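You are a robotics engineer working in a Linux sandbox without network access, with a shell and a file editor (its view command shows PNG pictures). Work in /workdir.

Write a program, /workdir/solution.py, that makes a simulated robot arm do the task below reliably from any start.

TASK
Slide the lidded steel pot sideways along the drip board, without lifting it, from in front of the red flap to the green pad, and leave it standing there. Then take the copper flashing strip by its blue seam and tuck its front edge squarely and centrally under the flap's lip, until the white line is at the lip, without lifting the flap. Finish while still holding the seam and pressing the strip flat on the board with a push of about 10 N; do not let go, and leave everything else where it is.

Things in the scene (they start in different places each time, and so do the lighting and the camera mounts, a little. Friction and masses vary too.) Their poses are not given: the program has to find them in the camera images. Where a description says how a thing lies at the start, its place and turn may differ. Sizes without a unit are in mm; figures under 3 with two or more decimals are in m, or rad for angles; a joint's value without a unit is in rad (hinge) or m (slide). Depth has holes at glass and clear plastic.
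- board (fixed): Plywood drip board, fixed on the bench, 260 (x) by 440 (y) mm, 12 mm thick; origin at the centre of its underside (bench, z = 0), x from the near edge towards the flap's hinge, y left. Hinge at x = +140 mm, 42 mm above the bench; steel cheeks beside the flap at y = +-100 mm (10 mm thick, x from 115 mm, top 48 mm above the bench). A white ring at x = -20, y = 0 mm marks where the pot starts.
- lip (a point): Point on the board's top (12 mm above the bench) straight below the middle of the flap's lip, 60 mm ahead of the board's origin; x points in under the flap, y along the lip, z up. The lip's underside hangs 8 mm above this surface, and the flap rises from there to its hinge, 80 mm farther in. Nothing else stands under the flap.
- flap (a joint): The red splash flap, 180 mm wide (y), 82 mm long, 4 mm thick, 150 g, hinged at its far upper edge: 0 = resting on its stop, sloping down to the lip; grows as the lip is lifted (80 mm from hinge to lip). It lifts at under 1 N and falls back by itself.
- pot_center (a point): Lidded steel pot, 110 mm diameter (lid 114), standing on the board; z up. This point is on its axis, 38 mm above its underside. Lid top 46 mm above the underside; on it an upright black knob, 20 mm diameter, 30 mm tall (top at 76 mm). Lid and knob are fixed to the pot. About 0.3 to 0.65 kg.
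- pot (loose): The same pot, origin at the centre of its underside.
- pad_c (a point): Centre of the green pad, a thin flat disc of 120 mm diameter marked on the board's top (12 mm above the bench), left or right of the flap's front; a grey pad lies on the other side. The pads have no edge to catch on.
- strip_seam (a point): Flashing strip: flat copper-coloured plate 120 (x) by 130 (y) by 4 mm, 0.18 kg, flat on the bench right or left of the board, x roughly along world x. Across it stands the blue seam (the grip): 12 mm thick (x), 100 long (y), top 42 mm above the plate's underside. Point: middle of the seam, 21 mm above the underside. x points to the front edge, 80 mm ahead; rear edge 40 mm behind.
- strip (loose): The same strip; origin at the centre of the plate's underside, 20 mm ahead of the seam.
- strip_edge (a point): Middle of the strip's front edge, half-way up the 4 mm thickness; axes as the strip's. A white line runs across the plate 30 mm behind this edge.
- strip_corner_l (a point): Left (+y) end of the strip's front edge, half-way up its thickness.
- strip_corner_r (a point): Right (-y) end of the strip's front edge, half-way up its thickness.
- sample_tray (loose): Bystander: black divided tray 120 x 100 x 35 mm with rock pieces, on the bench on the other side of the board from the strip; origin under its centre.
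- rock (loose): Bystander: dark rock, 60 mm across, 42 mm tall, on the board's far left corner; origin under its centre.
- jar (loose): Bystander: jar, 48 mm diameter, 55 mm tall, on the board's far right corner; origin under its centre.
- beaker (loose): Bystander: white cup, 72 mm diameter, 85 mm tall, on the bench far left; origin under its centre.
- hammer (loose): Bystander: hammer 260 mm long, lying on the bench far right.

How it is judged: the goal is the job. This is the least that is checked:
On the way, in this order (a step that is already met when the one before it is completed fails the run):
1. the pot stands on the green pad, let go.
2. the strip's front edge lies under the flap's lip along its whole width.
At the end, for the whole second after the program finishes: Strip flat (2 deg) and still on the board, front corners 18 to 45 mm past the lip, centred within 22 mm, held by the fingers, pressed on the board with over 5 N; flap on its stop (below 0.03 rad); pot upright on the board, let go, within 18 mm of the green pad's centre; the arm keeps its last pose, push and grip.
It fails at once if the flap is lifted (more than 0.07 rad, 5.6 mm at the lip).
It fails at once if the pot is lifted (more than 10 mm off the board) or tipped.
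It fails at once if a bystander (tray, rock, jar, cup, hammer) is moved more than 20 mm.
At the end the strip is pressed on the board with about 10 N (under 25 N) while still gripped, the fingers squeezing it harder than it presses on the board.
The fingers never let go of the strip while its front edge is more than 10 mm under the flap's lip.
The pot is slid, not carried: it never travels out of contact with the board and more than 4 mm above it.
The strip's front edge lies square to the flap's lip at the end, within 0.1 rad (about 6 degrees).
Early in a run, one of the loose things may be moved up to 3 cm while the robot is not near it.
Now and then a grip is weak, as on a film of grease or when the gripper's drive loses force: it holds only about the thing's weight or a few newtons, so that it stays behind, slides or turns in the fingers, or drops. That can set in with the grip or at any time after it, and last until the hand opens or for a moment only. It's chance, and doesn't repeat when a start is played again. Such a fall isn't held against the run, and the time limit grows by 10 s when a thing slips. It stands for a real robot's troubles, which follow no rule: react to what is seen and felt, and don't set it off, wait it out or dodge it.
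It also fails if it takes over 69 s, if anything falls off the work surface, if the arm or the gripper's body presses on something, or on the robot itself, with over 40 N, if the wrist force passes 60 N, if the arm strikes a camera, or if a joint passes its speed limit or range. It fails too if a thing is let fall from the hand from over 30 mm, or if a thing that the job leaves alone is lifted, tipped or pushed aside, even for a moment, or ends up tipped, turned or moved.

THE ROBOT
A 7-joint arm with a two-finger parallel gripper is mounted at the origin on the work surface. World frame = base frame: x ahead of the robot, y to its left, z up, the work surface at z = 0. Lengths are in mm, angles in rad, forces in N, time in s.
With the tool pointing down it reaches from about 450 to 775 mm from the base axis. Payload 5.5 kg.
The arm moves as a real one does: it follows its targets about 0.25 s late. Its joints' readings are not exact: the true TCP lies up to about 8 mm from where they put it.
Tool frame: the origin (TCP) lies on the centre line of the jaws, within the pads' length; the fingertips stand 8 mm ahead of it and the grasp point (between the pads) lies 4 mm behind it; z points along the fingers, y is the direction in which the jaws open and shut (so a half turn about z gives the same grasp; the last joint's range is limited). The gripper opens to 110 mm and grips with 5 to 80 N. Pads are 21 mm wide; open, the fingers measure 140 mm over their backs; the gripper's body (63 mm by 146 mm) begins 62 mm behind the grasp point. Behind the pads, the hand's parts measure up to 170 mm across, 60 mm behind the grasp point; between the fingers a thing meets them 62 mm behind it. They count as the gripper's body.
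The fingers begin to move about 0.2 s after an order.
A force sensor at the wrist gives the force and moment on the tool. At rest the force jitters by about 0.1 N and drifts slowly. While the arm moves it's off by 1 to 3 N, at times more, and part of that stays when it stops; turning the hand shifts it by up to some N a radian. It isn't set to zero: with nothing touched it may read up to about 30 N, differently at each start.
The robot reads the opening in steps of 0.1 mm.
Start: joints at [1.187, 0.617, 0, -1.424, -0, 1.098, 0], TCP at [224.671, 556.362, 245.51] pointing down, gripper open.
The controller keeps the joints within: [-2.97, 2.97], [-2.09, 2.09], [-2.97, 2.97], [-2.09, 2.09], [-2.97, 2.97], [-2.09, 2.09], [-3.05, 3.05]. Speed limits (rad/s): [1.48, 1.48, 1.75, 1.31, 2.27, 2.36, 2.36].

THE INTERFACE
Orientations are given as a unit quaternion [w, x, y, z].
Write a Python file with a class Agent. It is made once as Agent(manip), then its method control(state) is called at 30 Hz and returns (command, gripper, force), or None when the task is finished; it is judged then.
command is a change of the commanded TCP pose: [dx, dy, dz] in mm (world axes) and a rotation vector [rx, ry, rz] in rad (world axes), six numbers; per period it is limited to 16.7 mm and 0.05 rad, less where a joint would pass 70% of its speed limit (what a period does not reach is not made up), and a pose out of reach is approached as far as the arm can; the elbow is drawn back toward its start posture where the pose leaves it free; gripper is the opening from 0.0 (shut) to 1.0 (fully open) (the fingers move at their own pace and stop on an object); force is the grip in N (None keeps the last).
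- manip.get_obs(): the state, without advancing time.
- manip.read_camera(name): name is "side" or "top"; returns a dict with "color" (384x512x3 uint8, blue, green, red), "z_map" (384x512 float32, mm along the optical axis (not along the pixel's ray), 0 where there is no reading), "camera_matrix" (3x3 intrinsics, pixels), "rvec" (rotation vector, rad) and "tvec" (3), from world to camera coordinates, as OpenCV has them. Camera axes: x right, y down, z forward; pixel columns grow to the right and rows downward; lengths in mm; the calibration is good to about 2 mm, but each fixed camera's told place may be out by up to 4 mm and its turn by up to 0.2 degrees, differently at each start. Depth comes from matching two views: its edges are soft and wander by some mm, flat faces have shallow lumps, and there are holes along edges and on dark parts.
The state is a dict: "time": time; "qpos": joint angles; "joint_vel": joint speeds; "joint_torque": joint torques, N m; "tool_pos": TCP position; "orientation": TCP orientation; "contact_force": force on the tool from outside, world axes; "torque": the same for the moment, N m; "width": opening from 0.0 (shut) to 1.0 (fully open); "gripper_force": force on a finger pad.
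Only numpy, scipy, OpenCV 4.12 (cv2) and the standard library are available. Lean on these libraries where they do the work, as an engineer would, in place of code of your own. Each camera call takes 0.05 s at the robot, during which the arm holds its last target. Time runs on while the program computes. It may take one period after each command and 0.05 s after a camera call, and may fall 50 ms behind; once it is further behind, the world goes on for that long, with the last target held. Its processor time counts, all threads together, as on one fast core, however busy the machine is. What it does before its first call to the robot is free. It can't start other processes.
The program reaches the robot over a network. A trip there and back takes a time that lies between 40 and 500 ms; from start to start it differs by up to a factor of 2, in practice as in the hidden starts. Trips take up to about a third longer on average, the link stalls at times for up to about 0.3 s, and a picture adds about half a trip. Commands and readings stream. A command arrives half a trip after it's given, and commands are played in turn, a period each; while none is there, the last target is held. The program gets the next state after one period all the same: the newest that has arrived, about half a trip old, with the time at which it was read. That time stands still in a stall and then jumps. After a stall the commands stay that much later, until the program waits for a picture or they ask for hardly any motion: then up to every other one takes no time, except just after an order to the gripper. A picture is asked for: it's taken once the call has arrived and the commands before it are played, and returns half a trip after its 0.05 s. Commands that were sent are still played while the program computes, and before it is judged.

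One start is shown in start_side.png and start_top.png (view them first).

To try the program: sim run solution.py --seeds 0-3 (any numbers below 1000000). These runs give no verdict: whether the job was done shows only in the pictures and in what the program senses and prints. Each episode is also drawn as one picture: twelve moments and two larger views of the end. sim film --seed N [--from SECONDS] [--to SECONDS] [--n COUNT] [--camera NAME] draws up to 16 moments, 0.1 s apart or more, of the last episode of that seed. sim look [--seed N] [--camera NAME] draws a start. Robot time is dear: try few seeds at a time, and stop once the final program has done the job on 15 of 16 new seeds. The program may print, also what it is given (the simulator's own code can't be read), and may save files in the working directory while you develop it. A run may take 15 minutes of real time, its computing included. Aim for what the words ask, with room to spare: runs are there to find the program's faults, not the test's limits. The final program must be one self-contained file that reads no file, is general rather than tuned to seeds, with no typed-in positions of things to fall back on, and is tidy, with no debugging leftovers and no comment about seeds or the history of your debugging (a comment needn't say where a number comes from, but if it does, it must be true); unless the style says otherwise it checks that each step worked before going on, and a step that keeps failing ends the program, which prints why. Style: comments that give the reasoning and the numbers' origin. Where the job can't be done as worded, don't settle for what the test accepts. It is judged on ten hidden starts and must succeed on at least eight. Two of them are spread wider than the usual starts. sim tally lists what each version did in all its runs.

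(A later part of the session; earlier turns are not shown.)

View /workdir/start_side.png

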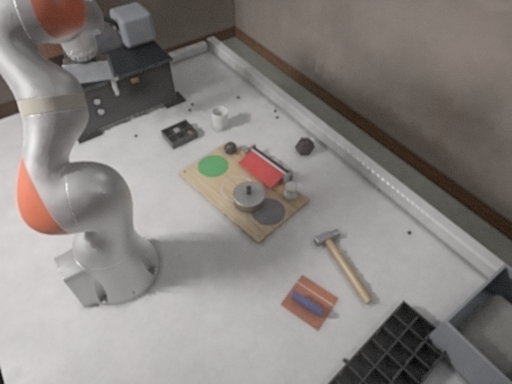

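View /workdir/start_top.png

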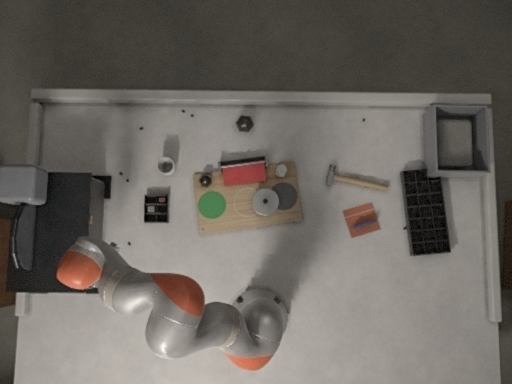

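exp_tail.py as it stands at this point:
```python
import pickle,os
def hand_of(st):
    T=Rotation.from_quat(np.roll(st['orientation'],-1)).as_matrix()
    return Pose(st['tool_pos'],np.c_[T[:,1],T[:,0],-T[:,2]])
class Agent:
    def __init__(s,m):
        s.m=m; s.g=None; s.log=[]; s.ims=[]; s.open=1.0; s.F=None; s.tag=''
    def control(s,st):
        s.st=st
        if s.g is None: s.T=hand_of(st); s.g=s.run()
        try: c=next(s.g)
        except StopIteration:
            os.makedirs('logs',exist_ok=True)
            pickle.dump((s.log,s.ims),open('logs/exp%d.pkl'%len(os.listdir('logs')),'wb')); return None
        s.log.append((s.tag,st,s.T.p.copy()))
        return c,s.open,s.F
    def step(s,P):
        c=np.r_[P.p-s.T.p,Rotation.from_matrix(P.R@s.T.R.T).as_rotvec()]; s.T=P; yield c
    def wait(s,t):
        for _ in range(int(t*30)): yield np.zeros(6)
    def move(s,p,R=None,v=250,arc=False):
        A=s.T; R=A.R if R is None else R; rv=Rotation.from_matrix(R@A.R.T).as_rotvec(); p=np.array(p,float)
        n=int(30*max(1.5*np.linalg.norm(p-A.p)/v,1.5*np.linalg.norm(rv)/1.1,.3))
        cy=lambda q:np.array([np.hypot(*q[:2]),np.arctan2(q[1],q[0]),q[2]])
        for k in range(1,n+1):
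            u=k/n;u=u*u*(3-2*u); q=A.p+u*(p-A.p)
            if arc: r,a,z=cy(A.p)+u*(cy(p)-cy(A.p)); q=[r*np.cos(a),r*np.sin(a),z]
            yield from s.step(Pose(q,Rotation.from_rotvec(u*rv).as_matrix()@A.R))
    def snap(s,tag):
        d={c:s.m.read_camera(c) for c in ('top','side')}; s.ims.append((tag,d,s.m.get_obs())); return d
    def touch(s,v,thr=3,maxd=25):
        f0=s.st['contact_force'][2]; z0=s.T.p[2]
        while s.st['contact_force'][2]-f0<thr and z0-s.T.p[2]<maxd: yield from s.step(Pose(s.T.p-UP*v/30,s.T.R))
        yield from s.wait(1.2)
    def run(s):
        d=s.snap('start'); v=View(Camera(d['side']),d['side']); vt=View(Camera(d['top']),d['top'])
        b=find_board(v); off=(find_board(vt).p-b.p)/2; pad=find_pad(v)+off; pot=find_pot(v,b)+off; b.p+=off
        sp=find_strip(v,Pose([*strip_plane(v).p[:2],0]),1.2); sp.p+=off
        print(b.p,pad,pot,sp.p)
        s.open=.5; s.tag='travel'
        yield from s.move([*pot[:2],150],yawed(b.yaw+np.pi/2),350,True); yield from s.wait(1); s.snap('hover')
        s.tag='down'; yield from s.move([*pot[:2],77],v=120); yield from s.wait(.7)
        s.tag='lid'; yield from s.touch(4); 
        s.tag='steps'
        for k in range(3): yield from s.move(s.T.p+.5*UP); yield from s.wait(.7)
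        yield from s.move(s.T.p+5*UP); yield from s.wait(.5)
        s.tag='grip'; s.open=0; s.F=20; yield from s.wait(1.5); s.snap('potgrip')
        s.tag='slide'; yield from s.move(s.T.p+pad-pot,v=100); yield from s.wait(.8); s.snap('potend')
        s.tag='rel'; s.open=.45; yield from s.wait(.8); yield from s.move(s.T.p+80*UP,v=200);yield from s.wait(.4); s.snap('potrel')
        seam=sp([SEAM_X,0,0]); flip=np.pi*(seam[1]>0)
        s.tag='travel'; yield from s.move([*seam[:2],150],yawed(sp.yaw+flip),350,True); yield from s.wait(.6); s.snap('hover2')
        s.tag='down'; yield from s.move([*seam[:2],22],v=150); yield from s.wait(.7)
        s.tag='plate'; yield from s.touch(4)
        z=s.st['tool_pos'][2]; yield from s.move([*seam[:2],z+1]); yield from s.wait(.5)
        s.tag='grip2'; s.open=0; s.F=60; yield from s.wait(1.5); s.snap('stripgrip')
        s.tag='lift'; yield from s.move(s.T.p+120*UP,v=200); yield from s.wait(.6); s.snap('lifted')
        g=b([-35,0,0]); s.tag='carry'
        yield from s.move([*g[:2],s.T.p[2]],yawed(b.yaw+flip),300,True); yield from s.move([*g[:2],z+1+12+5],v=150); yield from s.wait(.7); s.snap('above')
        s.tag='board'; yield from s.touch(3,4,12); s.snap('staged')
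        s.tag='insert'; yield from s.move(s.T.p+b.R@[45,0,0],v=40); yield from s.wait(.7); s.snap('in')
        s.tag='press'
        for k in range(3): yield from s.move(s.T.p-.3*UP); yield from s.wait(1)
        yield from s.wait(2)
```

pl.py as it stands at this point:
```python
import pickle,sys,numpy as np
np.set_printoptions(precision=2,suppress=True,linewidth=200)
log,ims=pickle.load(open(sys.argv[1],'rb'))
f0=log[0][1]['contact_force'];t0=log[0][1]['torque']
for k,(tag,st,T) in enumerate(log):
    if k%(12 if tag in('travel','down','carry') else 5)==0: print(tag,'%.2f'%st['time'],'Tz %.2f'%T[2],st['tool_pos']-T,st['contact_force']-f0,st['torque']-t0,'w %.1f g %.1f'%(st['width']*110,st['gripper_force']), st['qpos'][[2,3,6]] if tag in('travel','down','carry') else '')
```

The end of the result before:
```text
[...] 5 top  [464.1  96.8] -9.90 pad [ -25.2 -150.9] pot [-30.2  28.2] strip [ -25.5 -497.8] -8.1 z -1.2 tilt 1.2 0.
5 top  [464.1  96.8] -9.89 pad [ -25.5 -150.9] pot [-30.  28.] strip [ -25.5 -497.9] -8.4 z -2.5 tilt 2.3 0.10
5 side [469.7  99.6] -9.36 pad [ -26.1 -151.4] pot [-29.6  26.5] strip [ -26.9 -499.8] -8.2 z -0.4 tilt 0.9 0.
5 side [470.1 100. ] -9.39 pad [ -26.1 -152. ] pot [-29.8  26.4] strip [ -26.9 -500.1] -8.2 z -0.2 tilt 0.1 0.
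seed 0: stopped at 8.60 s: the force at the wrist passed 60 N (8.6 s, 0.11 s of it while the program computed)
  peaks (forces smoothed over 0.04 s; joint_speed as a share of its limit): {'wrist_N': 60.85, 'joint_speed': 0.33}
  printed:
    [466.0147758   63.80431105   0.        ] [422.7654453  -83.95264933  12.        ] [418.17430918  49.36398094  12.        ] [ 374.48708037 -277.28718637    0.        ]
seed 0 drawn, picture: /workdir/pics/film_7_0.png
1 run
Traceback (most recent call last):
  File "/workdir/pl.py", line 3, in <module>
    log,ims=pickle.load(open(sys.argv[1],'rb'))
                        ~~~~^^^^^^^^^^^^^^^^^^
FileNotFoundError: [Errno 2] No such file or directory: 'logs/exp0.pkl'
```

```bash
cd /workdir; python3 - <<'E'
s=open('exp_tail.py').read()
s=s.replace("s.tag=''","s.tag=''; os.makedirs('logs',exist_ok=True); s.f=open('logs/exp%d.pkl'%len(os.listdir('logs')),'wb',buffering=0)")
s=s.replace("""            os.makedirs('logs',exist_ok=True)
            pickle.dump((s.log,s.ims),open('logs/exp%d.pkl'%len(os.listdir('logs')),'wb')); return None""","            return None")
s=s.replace("s.log.append((s.tag,st,s.T.p.copy()))","pickle.dump(('s',s.tag,st,s.T.p.copy()),s.f)").replace("s.ims.append((tag,d,s.m.get_obs()))","pickle.dump(('i',tag,d,s.m.get_obs()),s.f)")
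s=s.replace("s.touch(4)","s.touch(1.2,1.5)").replace("s.touch(3,4,12)","s.touch(1.2,2.5,12)").replace("77],v","71],v").replace(",22],v",",18],v").replace("+.5*UP","+.15*UP").replace("-.3*UP","-.1*UP").replace("z+1+12+5","z+1+12+3")
open('exp_tail.py','w').write(s)
E
cat percep.py exp_tail.py > exp.py; sim run exp.py --seeds 0
cat > pl.py <<'E'
import pickle,sys,numpy as np
np.set_printoptions(precision=2,suppress=True,linewidth=200)
def rd(p):
    f=open(p,'rb');L=[]
    try:
        while 1: L.append(pickle.load(f))
    except Exception: pass
    return [l[1:] for l in L if l[0]=='s'],[l[1:] for l in L if l[0]=='i']
if __name__=='__main__':
  log,ims=rd(sys.argv[1])
  f0=log[0][1]['contact_force'];t0=log[0][1]['torque']
  for k,(tag,st,T) in enumerate(log):
    if k%(15 if tag in('travel','down','carry') else 6)==0: print(tag,'%.2f'%st['time'],'Tz %.2f'%T[2],st['tool_pos']-T,st['contact_force']-f0,st['torque']-t0,'w %.1f g %.1f'%(st['width']*110,st['gripper_force']), st['qpos'][[2,3,6]] if tag in('travel','down','carry') else '')
E
python3 pl.py logs/exp0.pkl
```

```text
seed 0: ran (53.15 s, 0.08 s of it while the program computed)
  peaks (forces smoothed over 0.04 s; joint_speed as a share of its limit): {'wrist_N': 42.19, 'joint_speed': 0.4}
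  printed:
    [466.0147758   63.80431105   0.        ] [422.7654453  -83.95264933  12.        ] [418.17430918  49.36398094  12.        ] [ 374.48708037 -277.28718637    0.        ]
seed 0 drawn, picture: /workdir/pics/film_8_0.png
1 run
travel 0.00 Tz 245.45 [-0.32  0.25  0.06] [0. 0. 0.] [0. 0. 0.] w 109.9 g 0.0 [ 0.   -1.42  0.  ]
travel 0.87 Tz 232.82 [-51.31  47.44  10.21] [-0.63  0.06 -0.32] [0.04 0.03 0.01] w 57.0 g 0.0 [-0.01 -1.44  0.  ]
travel 1.37 Tz 205.91 [-70.61 111.99  20.61] [ 0.4   2.48 -0.76] [ 0.07 -0.03  0.01] w 55.0 g 0.0 [-0.08 -1.56  0.03]
travel 1.86 Tz 175.98 [-28.03 131.35  22.87] [ 3.35 -1.8  -0.41] [ 0.03 -0.15 -0.01] w 55.0 g 0.0 [-0.18 -1.75  0.06]
travel 2.37 Tz 154.33 [ 8.94 83.93 15.63] [ 1.97 -2.42 -0.61] [-0.06 -0.22 -0.02] w 55.0 g 0.0 [-0.27 -1.93  0.09]
travel 2.87 Tz 150.00 [ 3.37 13.44  2.65] [ 2.11 -4.03 -0.11] [-0.12 -0.2  -0.03] w 55.0 g 0.0 [-0.32 -2.03  0.11]
travel 3.36 Tz 150.00 [0.12 0.45 0.09] [ 2.29 -2.86 -0.19] [-0.06 -0.22 -0.04] w 55.0 g 0.0 [-0.32 -2.05  0.12]
down 4.22 Tz 141.25 [0.   0.   8.71] [ 2.37 -2.65  0.25] [-0.07 -0.21 -0.04] w 55.0 g 0.0 [-0.32 -2.05  0.12]
down 4.72 Tz 85.72 [ 0.28  0.05 39.84] [ 2.12 -2.99  0.53] [-0.06 -0.23 -0.03] w 55.0 g 0.0 [-0.28 -2.06  0.11]
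down 5.22 Tz 71.00 [ 0.15 -0.05  7.64] [ 2.59 -3.27 -0.48] [-0.07 -0.23 -0.03] w 55.0 g 0.0 [-0.22 -2.06  0.08]
lid 5.72 Tz 70.96 [ 0.01 -0.05  0.28] [ 2.37 -2.76 -0.1 ] [-0.07 -0.22 -0.04] w 55.0 g 0.0 
lid 5.92 Tz 70.72 [ 0.   -0.    0.33] [ 2.46 -2.71  0.06] [-0.07 -0.22 -0.04] w 55.0 g 0.0 
lid 6.11 Tz 70.48 [-0.    0.    0.41] [ 2.34 -2.71  0.03] [-0.06 -0.22 -0.04] w 55.0 g 0.0 
lid 6.31 Tz 70.24 [-0.01 -0.    0.43] [ 2.24 -2.74 -0.11] [-0.06 -0.23 -0.04] w 55.0 g 0.0 
lid 6.52 Tz 70.00 [-0.01 -0.01  0.43] [ 2.29 -2.75 -0.1 ] [-0.07 -0.22 -0.04] w 55.0 g 0.0 
lid 6.72 Tz 69.76 [-0.   -0.01  0.44] [ 2.31 -2.73  0.01] [-0.07 -0.23 -0.04] w 55.0 g 0.0 
lid 6.92 Tz 69.52 [-0.   -0.01  0.43] [ 2.2  -2.61 -0.07] [-0.06 -0.22 -0.04] w 55.0 g 0.0 
lid 7.12 Tz 69.28 [-0.   -0.    0.43] [ 2.26 -2.59  0.02] [-0.07 -0.22 -0.03] w 55.0 g 0.0 
lid 7.32 Tz 69.04 [-0.01 -0.    0.43] [ 2.34 -2.62 -0.1 ] [-0.06 -0.22 -0.04] w 55.0 g 0.0 
lid 7.51 Tz 68.80 [-0.   -0.01  0.45] [ 2.3  -2.53 -0.17] [-0.07 -0.22 -0.04] w 55.0 g 0.0 
lid 7.71 Tz 68.56 [-0.01 -0.01  0.44] [ 2.36 -2.55  0.02] [-0.05 -0.23 -0.04] w 55.0 g 0.0 
lid 7.92 Tz 68.32 [-0.01 -0.01  0.43] [ 2.42 -2.34  0.02] [-0.06 -0.22 -0.04] w 55.0 g 0.0 
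lid 8.12 Tz 68.08 [ 0.   -0.01  0.44] [ 2.41 -2.52  0.04] [-0.06 -0.24 -0.04] w 55.0 g 0.0 
lid 8.32 Tz 67.84 [-0.   -0.01  0.44] [ 2.46 -2.54  0.04] [-0.07 -0.24 -0.03] w 55.0 g 0.0 
lid 8.52 Tz 67.60 [-0.   -0.01  0.44] [ 2.35 -2.59 -0.07] [-0.05 -0.23 -0.04] w 55.0 g 0.0 
lid 8.72 Tz 67.44 [ 0.01 -0.    0.38] [ 1.75 -2.95  3.77] [-0.03 -0.12 -0.03] w 55.0 g 1.8 
lid 8.92 Tz 67.44 [ 0.03 -0.01  0.27] [-0.46 -3.58 13.43] [0.   0.25 0.01] w 55.0 g 6.6 
lid 9.11 Tz 67.44 [ 0.03 -0.01  0.23] [-1.42 -3.87 17.43] [0.01 0.43 0.02] w 55.0 g 8.7 
lid 9.32 Tz 67.44 [ 0.04 -0.07  0.22] [-1.6  -5.08 18.8 ] [-0.22  0.48  0.02] w 55.0 g 9.4 
lid 9.45 Tz 67.44 [ 0.04 -0.07  0.22] [-1.64 -5.07 19.05] [-0.23  0.49  0.03] w 55.0 g 9.5 
lid 9.72 Tz 67.44 [ 0.04 -0.07  0.22] [-1.73 -5.11 19.25] [-0.22  0.5   0.02] w 55.0 g 9.5 
steps 9.92 Tz 67.46 [ 0.03 -0.07  0.2 ] [-1.77 -5.08 19.3 ] [-0.22  0.49  0.01] w 55.0 g 9.6 
steps 10.10 Tz 67.58 [ 0.04 -0.07  0.08] [-1.74 -5.2  19.14] [-0.23  0.49  0.02] w 55.0 g 9.4 
steps 10.32 Tz 67.59 [ 0.02 -0.02  0.1 ] [-0.91 -3.98 14.79] [-0.02  0.34  0.03] w 55.0 g 7.3 
steps 10.52 Tz 67.59 [ 0.02 -0.02  0.12] [-0.31 -3.72 12.4 ] [-0.02  0.24  0.02] w 55.0 g 6.1 
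steps 10.71 Tz 67.59 [ 0.02 -0.04  0.13] [-0.14 -3.98 11.66] [-0.08  0.21  0.01] w 55.0 g 5.8 
steps 10.92 Tz 67.61 [ 0.03 -0.08  0.11] [ 0.02 -4.83 11.64] [-0.26  0.17 -0.  ] w 55.0 g 5.7 
steps 11.10 Tz 67.73 [ 0.03 -0.08 -0.01] [ 0.05 -4.97 11.45] [-0.27  0.18  0.  ] w 55.0 g 5.6 
steps 11.32 Tz 67.74 [ 0.02 -0.02  0.02] [ 0.56 -3.7   7.77] [-0.07  0.06  0.  ] w 55.0 g 3.9 
steps 11.52 Tz 67.74 [ 0.02 -0.03  0.04] [ 1.12 -3.48  5.78] [-0.08 -0.02 -0.02] w 55.0 g 2.8 
steps 11.72 Tz 67.74 [ 0.02 -0.08  0.05] [ 1.31 -4.24  5.1 ] [-0.25 -0.06 -0.03] w 55.0 g 2.5 
steps 11.92 Tz 67.76 [ 0.02 -0.07  0.03] [ 1.48 -4.44  4.98] [-0.29 -0.07 -0.03] w 55.0 g 2.4 
steps 12.12 Tz 67.88 [ 0.02 -0.08 -0.09] [ 1.56 -4.34  4.7 ] [-0.29 -0.09 -0.02] w 55.0 g 2.3 
steps 12.31 Tz 67.89 [-0.   -0.07 -0.05] [ 1.64 -4.09  2.81] [-0.28 -0.11 -0.02] w 55.0 g 1.3 
steps 12.51 Tz 67.89 [-0.02 -0.03 -0.02] [ 1.89 -3.04  1.27] [-0.13 -0.15 -0.03] w 55.0 g 0.6 
steps 12.72 Tz 67.89 [-0.   -0.04  0.  ] [ 2.15 -3.22  0.66] [-0.19 -0.19 -0.05] w 55.0 g 0.4 
steps 12.92 Tz 68.52 [-0.   -0.03 -0.63] [ 2.18 -3.27  0.65] [-0.17 -0.21 -0.04] w 55.0 g 0.3 
steps 13.12 Tz 72.72 [-0.01 -0.01 -4.69] [ 2.36 -2.56 -0.07] [-0.07 -0.23 -0.04] w 55.0 g 0.0 
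steps 13.31 Tz 72.89 [-0.01 -0.   -2.87] [ 2.37 -2.85 -0.08] [-0.07 -0.22 -0.04] w 55.0 g 0.0 
steps 13.50 Tz 72.89 [ 0.01  0.01 -0.93] [ 2.03 -2.61  0.02] [-0.08 -0.21 -0.05] w 55.0 g 0.0 
grip 13.72 Tz 72.89 [ 0.01 -0.02 -0.21] [ 2.06 -2.64 -0.02] [-0.06 -0.22 -0.03] w 55.0 g 0.0 
grip 13.90 Tz 72.89 [ 0.   -0.   -0.06] [ 2.13 -2.71  0.08] [-0.07 -0.22 -0.04] w 55.0 g 0.0 
grip 14.12 Tz 72.89 [ 0.02  0.02 -0.  ] [ 2.46 -2.8  -3.43] [ 0.03 -0.34 -0.04] w 19.5 g 20.0 
grip 14.32 Tz 72.89 [ 0.01  0.   -0.02] [ 2.47 -2.49 -1.29] [-0.   -0.29 -0.04] w 19.5 g 20.0 
grip 14.52 Tz 72.89 [ 0.01  0.01 -0.02] [ 2.45 -2.5  -1.47] [ 0.01 -0.3  -0.03] w 19.5 g 20.0 
grip 14.72 Tz 72.89 [ 0.01  0.   -0.02] [ 2.59 -2.6  -1.38] [ 0.02 -0.3  -0.04] w 19.5 g 20.0 
grip 14.92 Tz 72.89 [ 0.01  0.   -0.02] [ 2.6 -2.6 -1.5] [-0.   -0.29 -0.04] w 19.5 g 20.0 
grip 15.12 Tz 72.89 [ 0.01  0.   -0.02] [ 2.55 -2.57 -1.54] [-0.01 -0.3  -0.03] w 19.5 g 20.0 
slide 15.66 Tz 72.89 [-0.08  2.62 -0.01] [ 2.58 -2.5  -1.61] [ 0.01 -0.29 -0.04] w 19.5 g 20.0 
slide 15.87 Tz 72.89 [-0.39 10.89 -0.02] [ 2.2  -1.21 -1.33] [ 0.18 -0.23 -0.05] w 19.5 g 20.0 
slide 16.07 Tz 72.89 [-0.69 19.98 -0.02] [ 2.54 -1.56 -1.24] [ 0.19 -0.22 -0.04] w 19.5 g 20.0 
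slide 16.26 Tz 72.89 [-0.94 28.39 -0.03] [ 2.38 -1.62 -1.55] [ 0.17 -0.22 -0.03] w 19.5 g 20.0 
slide 16.40 Tz 72.89 [-1.23 38.39 -0.03] [ 1.54 -1.97 -1.23] [ 0.15 -0.22 -0.05] w 19.5 g 20.0 
slide 16.67 Tz 72.89 [-1.13 36.66 -0.03] [ 2.1  -1.19 -1.02] [ 0.14 -0.21 -0.03] w 19.5 g 20.0 
slide 16.86 Tz 72.89 [-1.11 38.23 -0.03] [ 2.68 -1.92 -0.85] [ 0.13 -0.23 -0.04] w 19.5 g 20.0 
slide 17.06 Tz 72.89 [-0.96 34.93 -0.02] [ 2.57 -2.17 -0.11] [ 0.14 -0.23 -0.03] w 19.5 g 20.0 
slide 17.26 Tz 72.89 [-0.73 28.03 -0.01] [ 2.15 -1.76  0.21] [ 0.14 -0.21 -0.04] w 19.5 g 20.0 
slide 17.45 Tz 72.89 [-0.44 18.32  0.  ] [ 1.97 -1.72  0.45] [ 0.15 -0.21 -0.04] w 19.5 g 20.0 
slide 17.66 Tz 72.89 [-0.13  7.15  0.01] [ 1.9  -0.99  1.27] [ 0.17 -0.2  -0.02] w 19.5 g 20.0 
slide 17.87 Tz 72.89 [-0.01  1.97  0.02] [ 2.27 -0.86  1.64] [ 0.2  -0.21 -0.03] w 19.5 g 20.0 
slide 18.07 Tz 72.89 [0.   0.52 0.02] [ 2.23 -0.65  2.05] [ 0.22 -0.19 -0.04] w 19.5 g 20.0 
slide 18.27 Tz 72.89 [0.01 0.19 0.02] [ 2.28 -0.76  1.79] [ 0.22 -0.21 -0.03] w 19.5 g 20.0 
rel 18.81 Tz 72.89 [0.02 0.09 0.02] [ 2.38 -0.81  1.94] [ 0.23 -0.21 -0.04] w 19.5 g 20.0 
rel 19.01 Tz 72.89 [0.01 0.03 0.01] [ 2.26 -2.69 -0.05] [-0.07 -0.22 -0.04] w 28.5 g 0.0 
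rel 19.21 Tz 72.89 [-0. -0. -0.] [ 2.36 -2.6  -0.01] [-0.07 -0.22 -0.03] w 49.2 g 0.0 
rel 19.41 Tz 72.89 [-0. -0. -0.] [ 2.33 -2.55  0.14] [-0.07 -0.23 -0.04] w 49.5 g 0.0 
rel 19.61 Tz 87.98 [ -0.    -0.   -15.09] [ 2.42 -2.53 -0.13] [-0.07 -0.23 -0.04] w 49.5 g 0.0 
rel 19.81 Tz 126.00 [ -0.07   0.03 -48.56] [ 2.3  -2.83 -1.5 ] [-0.07 -0.22 -0.05] w 49.5 g 0.0 
rel 20.01 Tz 152.18 [  0.32  -0.03 -52.2 ] [ 2.37 -2.54 -1.05] [-0.06 -0.23 -0.04] w 49.5 g 0.0 
rel 20.21 Tz 152.89 [  0.71  -0.08 -22.67] [ 1.83 -2.78  1.51] [-0.07 -0.22 -0.04] w 49.5 g 0.0 
rel 20.40 Tz 152.89 [ 0.39 -0.05 -6.82] [ 2.29 -2.7   0.86] [-0.08 -0.22 -0.04] w 49.5 g 0.0 
travel 21.24 Tz 152.63 [ 2.13 15.01  0.2 ] [ 2.85 -2.42  0.27] [-0.06 -0.23 -0.03] w 49.5 g 0.0 [-0.07 -2.02 -0.02]
travel 21.73 Tz 151.93 [ 7.88 34.34  0.46] [ 2.54 -2.77  0.2 ] [-0.09 -0.26 -0.05] w 49.5 g 0.0 [-0.13 -2.01  0.13]
travel 22.15 Tz 151.07 [17.54 49.77  0.65] [ 1.94 -4.15 -0.65] [-0.18 -0.27 -0.06] w 49.5 g 0.0 [-0.22 -2.    0.37]
travel 22.74 Tz 150.34 [22.61 46.04  0.67] [ 0.37 -4.98  1.12] [-0.25 -0.23 -0.09] w 49.5 g 0.0 [-0.33 -1.99  0.67]
travel 23.23 Tz 150.00 [13.84 23.33  0.31] [-1.03 -5.21  0.29] [-0.32 -0.17 -0.1 ] w 49.5 g 0.0 [-0.42 -1.98  0.95]
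travel 23.74 Tz 150.00 [1.19 1.88 0.03] [-1.4  -5.47  0.1 ] [-0.35 -0.13 -0.1 ] w 49.5 g 0.0 [-0.44 -1.98  1.1 ]
down 24.75 Tz 124.42 [ 0.03 -0.02 24.55] [-1.64 -5.51  0.41] [-0.33 -0.12 -0.09] w 49.5 g 0.0 [-0.44 -1.98  1.12]
down 25.26 Tz 52.22 [ 0.36 -0.31 56.53] [-1.   -6.43  0.75] [-0.34 -0.13 -0.09] w 49.5 g 0.0 [-0.37 -1.99  1.1 ]
down 25.75 Tz 18.00 [ 0.27 -0.38 24.58] [-1.87 -5.17  0.58] [-0.34 -0.12 -0.1 ] w 49.5 g 0.0 [-0.26 -1.98  1.07]
down 26.26 Tz 18.00 [-0.02 -0.03  1.01] [-1.37 -5.56 -0.04] [-0.34 -0.14 -0.09] w 49.5 g 0.0 [-0.22 -1.98  1.08]
plate 26.46 Tz 17.92 [-0.04 -0.06  0.33] [-1.5  -5.57  0.1 ] [-0.35 -0.12 -0.09] w 49.5 g 0.0 
plate 26.66 Tz 17.68 [-0.   -0.01  0.36] [-1.47 -5.41  0.24] [-0.35 -0.12 -0.1 ] w 49.5 g 0.0 
plate 26.86 Tz 17.44 [0.01 0.02 0.41] [-1.61 -5.61  0.1 ] [-0.35 -0.12 -0.09] w 49.5 g 0.0 
plate 26.92 Tz 17.20 [0.   0.   0.59] [-1.47 -5.61  0.02] [-0.35 -0.12 -0.09] w 49.5 g 0.0 
plate 27.26 Tz 16.96 [-0.   -0.    0.53] [-1.35 -5.51 -0.11] [-0.34 -0.12 -0.1 ] w 49.5 g 0.0 
plate 27.46 Tz 16.72 [-0.01 -0.    0.59] [-1.42 -5.58  0.01] [-0.35 -0.12 -0.1 ] w 49.5 g 0.0 
plate 27.66 Tz 16.48 [-0.01 -0.    0.57] [-1.35 -5.43  0.06] [-0.35 -0.12 -0.11] w 49.5 g 0.0 
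plate 27.86 Tz 16.24 [-0.01 -0.    0.48] [-1.44 -5.61  0.06] [-0.35 -0.12 -0.09] w 49.5 g 0.0 
plate 28.06 Tz 16.00 [-0.01  0.    0.44] [-1.32 -5.54  0.15] [-0.34 -0.12 -0.09] w 49.5 g 0.0 
plate 28.25 Tz 15.76 [-0.01 -0.01  0.45] [-1.49 -5.57 -0.08] [-0.34 -0.13 -0.09] w 49.5 g 0.0 
plate 28.42 Tz 15.52 [-0.01 -0.    0.48] [-1.61 -5.41  0.23] [-0.34 -0.13 -0.09] w 49.5 g 0.0 
plate 28.42 Tz 15.28 [-0.01 -0.    0.72] [-1.61 -5.41  0.23] [-0.34 -0.13 -0.09] w 49.5 g 0.0 
plate 28.85 Tz 15.04 [-0.    0.    0.61] [-1.27 -5.46  0.06] [-0.33 -0.13 -0.09] w 49.5 g 0.0 
plate 29.06 Tz 14.80 [-0.   -0.01  0.63] [-1.38 -5.33  0.16] [-0.34 -0.12 -0.09] w 49.5 g 0.0 
plate 29.24 Tz 14.56 [-0.01 -0.    0.56] [-1.39 -5.59  0.03] [-0.33 -0.13 -0.1 ] w 49.5 g 0.0 
plate 29.45 Tz 14.48 [ 0.03 -0.04  0.41] [-3.28 -4.12 10.66] [-0.26 -0.05 -0.09] w 49.5 g 5.2 
plate 29.65 Tz 14.48 [ 0.13 -0.11  0.35] [-4.54 -3.17 19.45] [-0.19 -0.03 -0.09] w 49.5 g 9.8 
plate 29.86 Tz 14.48 [ 0.14 -0.2   0.33] [-5.32 -3.75 22.25] [-0.36  0.08 -0.13] w 49.5 g 11.1 
plate 30.06 Tz 14.48 [ 0.16 -0.22  0.33] [-5.5  -3.66 22.9 ] [-0.34  0.09 -0.13] w 49.5 g 11.4 
plate 30.15 Tz 14.48 [ 0.16 -0.22  0.33] [-5.65 -3.81 22.99] [-0.35  0.09 -0.13] w 49.5 g 11.5 
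plate 30.46 Tz 14.48 [ 0.16 -0.22  0.32] [-5.67 -3.7  23.23] [-0.34  0.09 -0.13] w 49.5 g 11.5 
plate 30.66 Tz 15.03 [ 0.16 -0.21 -0.23] [-5.53 -3.77 23.26] [-0.34  0.1  -0.13] w 49.5 g 11.6 
plate 30.86 Tz 15.80 [ 0.15 -0.14 -0.93] [-2.55 -5.08  9.06] [-0.42 -0.15 -0.12] w 49.5 g 4.5 
plate 31.06 Tz 15.80 [ 0.   -0.   -0.48] [-1.37 -5.51  0.11] [-0.35 -0.12 -0.1 ] w 49.5 g 0.0 
plate 31.26 Tz 15.80 [-0.   -0.01 -0.14] [-1.3  -5.4  -0.01] [-0.36 -0.15 -0.09] w 49.5 g 0.0 
grip2 31.44 Tz 15.80 [-0.01 -0.02 -0.04] [-1.23 -5.47  0.2 ] [-0.35 -0.13 -0.11] w 49.5 g 0.0 
grip2 31.64 Tz 15.80 [-0.   -0.01 -0.01] [-1.3  -5.46  0.01] [-0.35 -0.13 -0.1 ] w 49.5 g 0.0 
grip2 31.82 Tz 15.80 [ 0.03 -0.03  0.02] [-1.85 -4.86  3.64] [-0.48 -0.26 -0.1 ] w 11.8 g 59.9 
grip2 32.06 Tz 15.80 [ 0.05 -0.05  0.04] [-1.9  -4.91  3.18] [-0.45 -0.27 -0.1 ] w 11.8 g 59.9 
grip2 32.24 Tz 15.80 [ 0.06 -0.05  0.05] [-1.81 -4.94  3.02] [-0.45 -0.27 -0.09] w 11.8 g 59.9 
grip2 32.46 Tz 15.80 [ 0.05 -0.04  0.04] [-1.86 -4.93  3.19] [-0.45 -0.26 -0.1 ] w 11.8 g 59.9 
grip2 32.65 Tz 15.80 [ 0.05 -0.05  0.05] [-1.8  -5.02  3.14] [-0.45 -0.26 -0.11] w 11.8 g 59.9 
lift 32.84 Tz 16.29 [ 0.05 -0.05 -0.43] [-1.77 -4.89  3.07] [-0.46 -0.27 -0.1 ] w 11.8 g 59.9 
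lift 33.38 Tz 35.82 [  0.08  -0.02 -19.72] [-1.04 -5.62 -1.21] [-0.41 -0.19 -0.09] w 11.8 g 59.9 
lift 33.58 Tz 72.47 [ -0.05   0.05 -48.12] [-1.25 -5.58 -2.67] [-0.31 -0.12 -0.1 ] w 11.8 g 59.9 
lift 33.77 Tz 110.44 [  0.25  -0.1  -64.86] [-0.25 -5.69 -2.39] [-0.31 -0.12 -0.09] w 11.8 g 59.9 
lift 33.98 Tz 133.93 [  0.67  -0.29 -54.11] [-1.49 -5.83 -1.17] [-0.32 -0.13 -0.09] w 11.8 g 59.9 
lift 34.18 Tz 135.80 [  0.72  -0.29 -23.25] [-1.58 -5.78 -1.05] [-0.31 -0.13 -0.1 ] w 11.8 g 59.9 
lift 34.38 Tz 135.80 [ 0.34 -0.13 -6.73] [-1.51 -5.74 -0.69] [-0.31 -0.11 -0.09] w 11.8 g 59.9 
lift 34.58 Tz 135.80 [ 0.07 -0.02 -1.72] [-1.37 -5.68 -1.37] [-0.3  -0.11 -0.1 ] w 11.8 g 59.9 
carry 35.41 Tz 135.80 [-25.68 -41.88  -0.04] [-2.02 -6.38 -1.97] [-0.38 -0.08 -0.1 ] w 11.8 g 59.9 [-0.15 -1.98  1.3 ]
carry 35.91 Tz 135.80 [ -30.01 -100.75   -0.05] [-0.84 -6.72 -1.51] [-0.36 -0.13 -0.1 ] w 11.8 g 59.9 [-0.12 -1.99  1.46]
carry 36.41 Tz 135.80 [  1.82 -89.55  -0.05] [-0.94 -3.87 -3.05] [-0.27 -0.18 -0.09] w 11.8 g 59.9 [-0.06 -2.    1.71]
carry 36.91 Tz 125.53 [  2.57 -15.28  10.22] [-0.1  -4.32 -1.96] [-0.21 -0.16 -0.09] w 11.8 g 59.9 [-0.03 -2.01  1.88]
carry 37.41 Tz 56.53 [ 0.41 -0.44 50.07] [-0.05 -5.53 -0.95] [-0.28 -0.15 -0.09] w 11.8 g 59.9 [-0.02 -2.01  1.91]
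carry 37.91 Tz 30.80 [ 0.24  0.02 13.65] [-0.62 -6.08 -1.79] [-0.28 -0.15 -0.09] w 11.8 g 59.9 [-0.01 -2.01  1.91]
carry 38.41 Tz 30.80 [-0.04 -0.02  0.43] [-0.23 -5.83 -1.52] [-0.28 -0.17 -0.1 ] w 11.8 g 59.9 [-0.01 -2.01  1.91]
board 38.85 Tz 30.72 [-0.04 -0.01  0.07] [-0.25 -5.64 -1.61] [-0.28 -0.17 -0.1 ] w 11.8 g 59.9 
board 39.04 Tz 30.48 [-0.04 -0.    0.28] [-0.24 -5.51 -1.56] [-0.29 -0.18 -0.1 ] w 11.8 g 59.9 
board 39.25 Tz 30.24 [-0.04  0.    0.36] [-0.4  -5.49 -1.53] [-0.28 -0.16 -0.11] w 11.8 g 59.9 
board 39.45 Tz 30.00 [-0.04 -0.    0.39] [-0.46 -5.61 -1.44] [-0.28 -0.18 -0.1 ] w 11.8 g 59.9 
board 39.65 Tz 29.76 [-0.04 -0.    0.4 ] [-0.37 -5.41 -1.58] [-0.28 -0.17 -0.09] w 11.8 g 59.9 
board 39.84 Tz 29.52 [-0.04 -0.01  0.41] [-0.36 -5.4  -1.38] [-0.28 -0.17 -0.09] w 11.8 g 59.9 
board 40.05 Tz 29.28 [-0.04 -0.01  0.4 ] [-0.48 -5.31 -1.47] [-0.29 -0.17 -0.11] w 11.8 g 59.9 
board 40.24 Tz 29.04 [-0.04 -0.01  0.41] [-0.4  -5.44 -1.36] [-0.28 -0.16 -0.1 ] w 11.8 g 59.9 
board 40.45 Tz 28.80 [-0.04 -0.02  0.4 ] [-0.42 -5.39 -1.54] [-0.28 -0.17 -0.1 ] w 11.8 g 59.9 
board 40.65 Tz 28.56 [-0.05 -0.01  0.4 ] [-0.39 -5.44 -1.38] [-0.28 -0.16 -0.11] w 11.8 g 59.9 
board 40.85 Tz 28.32 [-0.04 -0.01  0.4 ] [-0.5  -5.29 -1.51] [-0.27 -0.16 -0.09] w 11.8 g 59.9 
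board 41.05 Tz 28.08 [-0.04 -0.01  0.4 ] [-0.45 -5.41 -1.46] [-0.28 -0.16 -0.11] w 11.8 g 59.9 
board 41.25 Tz 27.84 [-0.04 -0.01  0.4 ] [-0.45 -5.32 -1.54] [-0.28 -0.17 -0.1 ] w 11.8 g 59.9 
board 41.45 Tz 27.60 [-0.03 -0.01  0.41] [-0.64 -5.52 -0.04] [-0.24 -0.22 -0.1 ] w 11.8 g 59.9 
board 41.64 Tz 27.52 [0.02 0.   0.3 ] [-1.41 -5.5   2.47] [-0.23 -0.29 -0.1 ] w 11.8 g 59.9 
board 41.84 Tz 27.52 [0.05 0.01 0.15] [-2.45 -5.47  6.29] [-0.26 -0.26 -0.1 ] w 11.8 g 59.9 
board 42.05 Tz 27.52 [0.05 0.01 0.14] [-3.19 -5.6  10.03] [-0.3  -0.11 -0.1 ] w 11.8 g 59.9 
board 42.25 Tz 27.52 [0.05 0.01 0.13] [-3.34 -5.7  10.8 ] [-0.31 -0.07 -0.1 ] w 11.8 g 59.9 
board 42.45 Tz 27.52 [0.05 0.01 0.13] [-3.42 -5.77 11.03] [-0.3  -0.07 -0.09] w 11.8 g 59.9 
board 42.64 Tz 27.52 [0.05 0.01 0.14] [-3.56 -5.77 11.04] [-0.3  -0.05 -0.1 ] w 11.8 g 59.9 
insert 43.17 Tz 27.52 [-0.76  0.17  0.13] [-3.48 -5.84 11.26] [-0.3  -0.03 -0.12] w 11.8 g 59.9 
insert 43.38 Tz 27.52 [-4.26  0.89  0.14] [-3.52 -4.75 10.95] [-0.18 -0.05 -0.13] w 11.8 g 59.9 
insert 43.58 Tz 27.52 [-8.36  1.73  0.14] [-3.79 -4.86 11.8 ] [-0.14 -0.02 -0.13] w 11.8 g 59.9 
insert 43.78 Tz 27.52 [-11.57   2.4    0.16] [-4.4  -4.73 14.36] [-0.1   0.06 -0.14] w 11.8 g 59.9 
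insert 43.88 Tz 27.52 [-16.89   3.44   0.18] [-4.16 -5.12 14.96] [-0.1   0.11 -0.14] w 11.8 g 59.9 
insert 44.18 Tz 27.52 [-15.52   3.18   0.22] [-4.91 -4.51 17.91] [-0.1   0.24 -0.17] w 11.8 g 59.9 
insert 44.38 Tz 27.52 [-15.38   3.17   0.25] [-6.11 -4.71 19.5 ] [-0.08  0.33 -0.18] w 11.8 g 59.9 
insert 44.58 Tz 27.52 [-12.17   2.56   0.3 ] [-5.88 -4.58 21.92] [-0.06  0.42 -0.18] w 11.8 g 59.9 
insert 44.78 Tz 27.52 [-6.73  1.49  0.33] [-6.48 -4.2  23.01] [-0.05  0.48 -0.19] w 11.8 g 59.9 
insert 44.98 Tz 27.52 [-2.53  0.66  0.36] [-6.   -4.51 23.65] [-0.05  0.5  -0.19] w 11.8 g 59.9 
insert 45.18 Tz 27.52 [-0.56  0.24  0.37] [-6.51 -4.85 24.16] [-0.11  0.54 -0.2 ] w 11.8 g 59.9 
insert 45.35 Tz 27.52 [-0.09  0.16  0.37] [-6.64 -4.84 24.12] [-0.1   0.55 -0.19] w 11.8 g 59.9 
press 46.00 Tz 27.47 [0.13 0.12 0.43] [-6.7  -4.66 24.05] [-0.09  0.53 -0.22] w 11.8 g 59.9 
press 46.19 Tz 27.42 [0.13 0.12 0.46] [-6.99 -4.76 25.54] [-0.09  0.61 -0.2 ] w 11.8 g 59.9 
press 46.39 Tz 27.42 [0.15 0.12 0.45] [-7.46 -4.76 27.95] [-0.12  0.69 -0.2 ] w 11.8 g 59.9 
press 46.60 Tz 27.42 [0.16 0.12 0.45] [-7.62 -4.91 28.9 ] [-0.12  0.71 -0.21] w 11.8 g 59.9 
press 46.79 Tz 27.42 [0.17 0.13 0.45] [-7.61 -4.67 29.13] [-0.12  0.71 -0.2 ] w 11.8 g 59.9 
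press 46.99 Tz 27.42 [0.16 0.12 0.45] [-7.72 -4.8  29.12] [-0.12  0.73 -0.21] w 11.8 g 59.9 
press 47.20 Tz 27.41 [0.16 0.12 0.46] [-7.76 -4.86 29.22] [-0.12  0.73 -0.21] w 11.8 g 59.9 
press 47.40 Tz 27.33 [0.16 0.12 0.55] [-7.84 -4.81 29.63] [-0.13  0.76 -0.21] w 11.8 g 59.9 
press 47.60 Tz 27.32 [0.17 0.13 0.54] [-8.37 -4.92 32.36] [-0.14  0.87 -0.21] w 11.8 g 59.9 
press 47.78 Tz 27.32 [0.17 0.12 0.54] [-8.79 -5.   33.98] [-0.16  0.93 -0.2 ] w 11.8 g 59.9 
press 48.00 Tz 27.32 [0.17 0.12 0.53] [-9.   -5.11 34.57] [-0.16  0.98 -0.2 ] w 11.8 g 59.9 
press 48.19 Tz 27.32 [0.16 0.12 0.53] [-8.89 -5.   34.65] [-0.16  0.98 -0.2 ] w 11.8 g 59.9 
press 48.40 Tz 27.32 [0.16 0.12 0.53] [-8.95 -4.98 34.79] [-0.16  1.   -0.21] w 11.8 g 59.9 
press 48.60 Tz 27.27 [0.16 0.12 0.59] [-8.97 -5.04 34.72] [-0.15  1.   -0.2 ] w 11.8 g 59.9 
press 48.79 Tz 27.22 [0.17 0.13 0.62] [-9.39 -5.06 36.27] [-0.17  1.06 -0.2 ] w 11.8 g 59.9 
press 49.00 Tz 27.22 [0.17 0.12 0.62] [-9.97 -5.2  39.1 ] [-0.2   1.18 -0.2 ] w 11.8 g 59.9 
press 49.19 Tz 27.22 [0.17 0.13 0.61] [-10.28  -5.15  39.92] [-0.2   1.23 -0.2 ] w 11.8 g 59.9 
press 49.40 Tz 27.22 [0.17 0.12 0.61] [-10.36  -5.28  40.37] [-0.2   1.24 -0.19] w 11.8 g 59.9 
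press 49.60 Tz 27.22 [0.17 0.13 0.61] [-10.37  -5.18  40.42] [-0.2   1.25 -0.2 ] w 11.8 g 59.9 
press 49.80 Tz 27.22 [0.16 0.13 0.61] [-10.36  -5.27  40.45] [-0.21  1.26 -0.22] w 11.8 g 59.9 
press 49.98 Tz 27.22 [0.17 0.12 0.61] [-10.5   -5.13  40.43] [-0.19  1.26 -0.21] w 11.8 g 59.9 
press 50.20 Tz 27.22 [0.16 0.13 0.61] [-10.5   -5.16  40.44] [-0.2   1.29 -0.21] w 11.8 g 59.9 
press 50.40 Tz 27.22 [0.16 0.12 0.61] [-10.43  -5.17  40.58] [-0.19  1.29 -0.2 ] w 11.8 g 59.9 
press 50.60 Tz 27.22 [0.16 0.13 0.61] [-10.51  -5.25  40.68] [-0.2   1.29 -0.2 ] w 11.8 g 59.9 
press 50.73 Tz 27.22 [0.15 0.13 0.61] [-10.68  -5.23  40.72] [-0.2   1.3  -0.21] w 11.8 g 59.9 
press 51.00 Tz 27.22 [0.15 0.12 0.61] [-10.63  -5.28  40.87] [-0.21  1.31 -0.2 ] w 11.8 g 59.9 
press 51.20 Tz 27.22 [0.15 0.12 0.61] [-10.64  -5.32  40.67] [-0.21  1.31 -0.2 ] w 11.8 g 59.9 
press 51.40 Tz 27.22 [0.15 0.12 0.61] [-10.75  -5.39  40.85] [-0.22  1.32 -0.19] w 11.8 g 59.9 
press 51.60 Tz 27.22 [0.14 0.12 0.61] [-10.7   -5.28  40.8 ] [-0.21  1.32 -0.2 ] w 11.8 g 59.9
```

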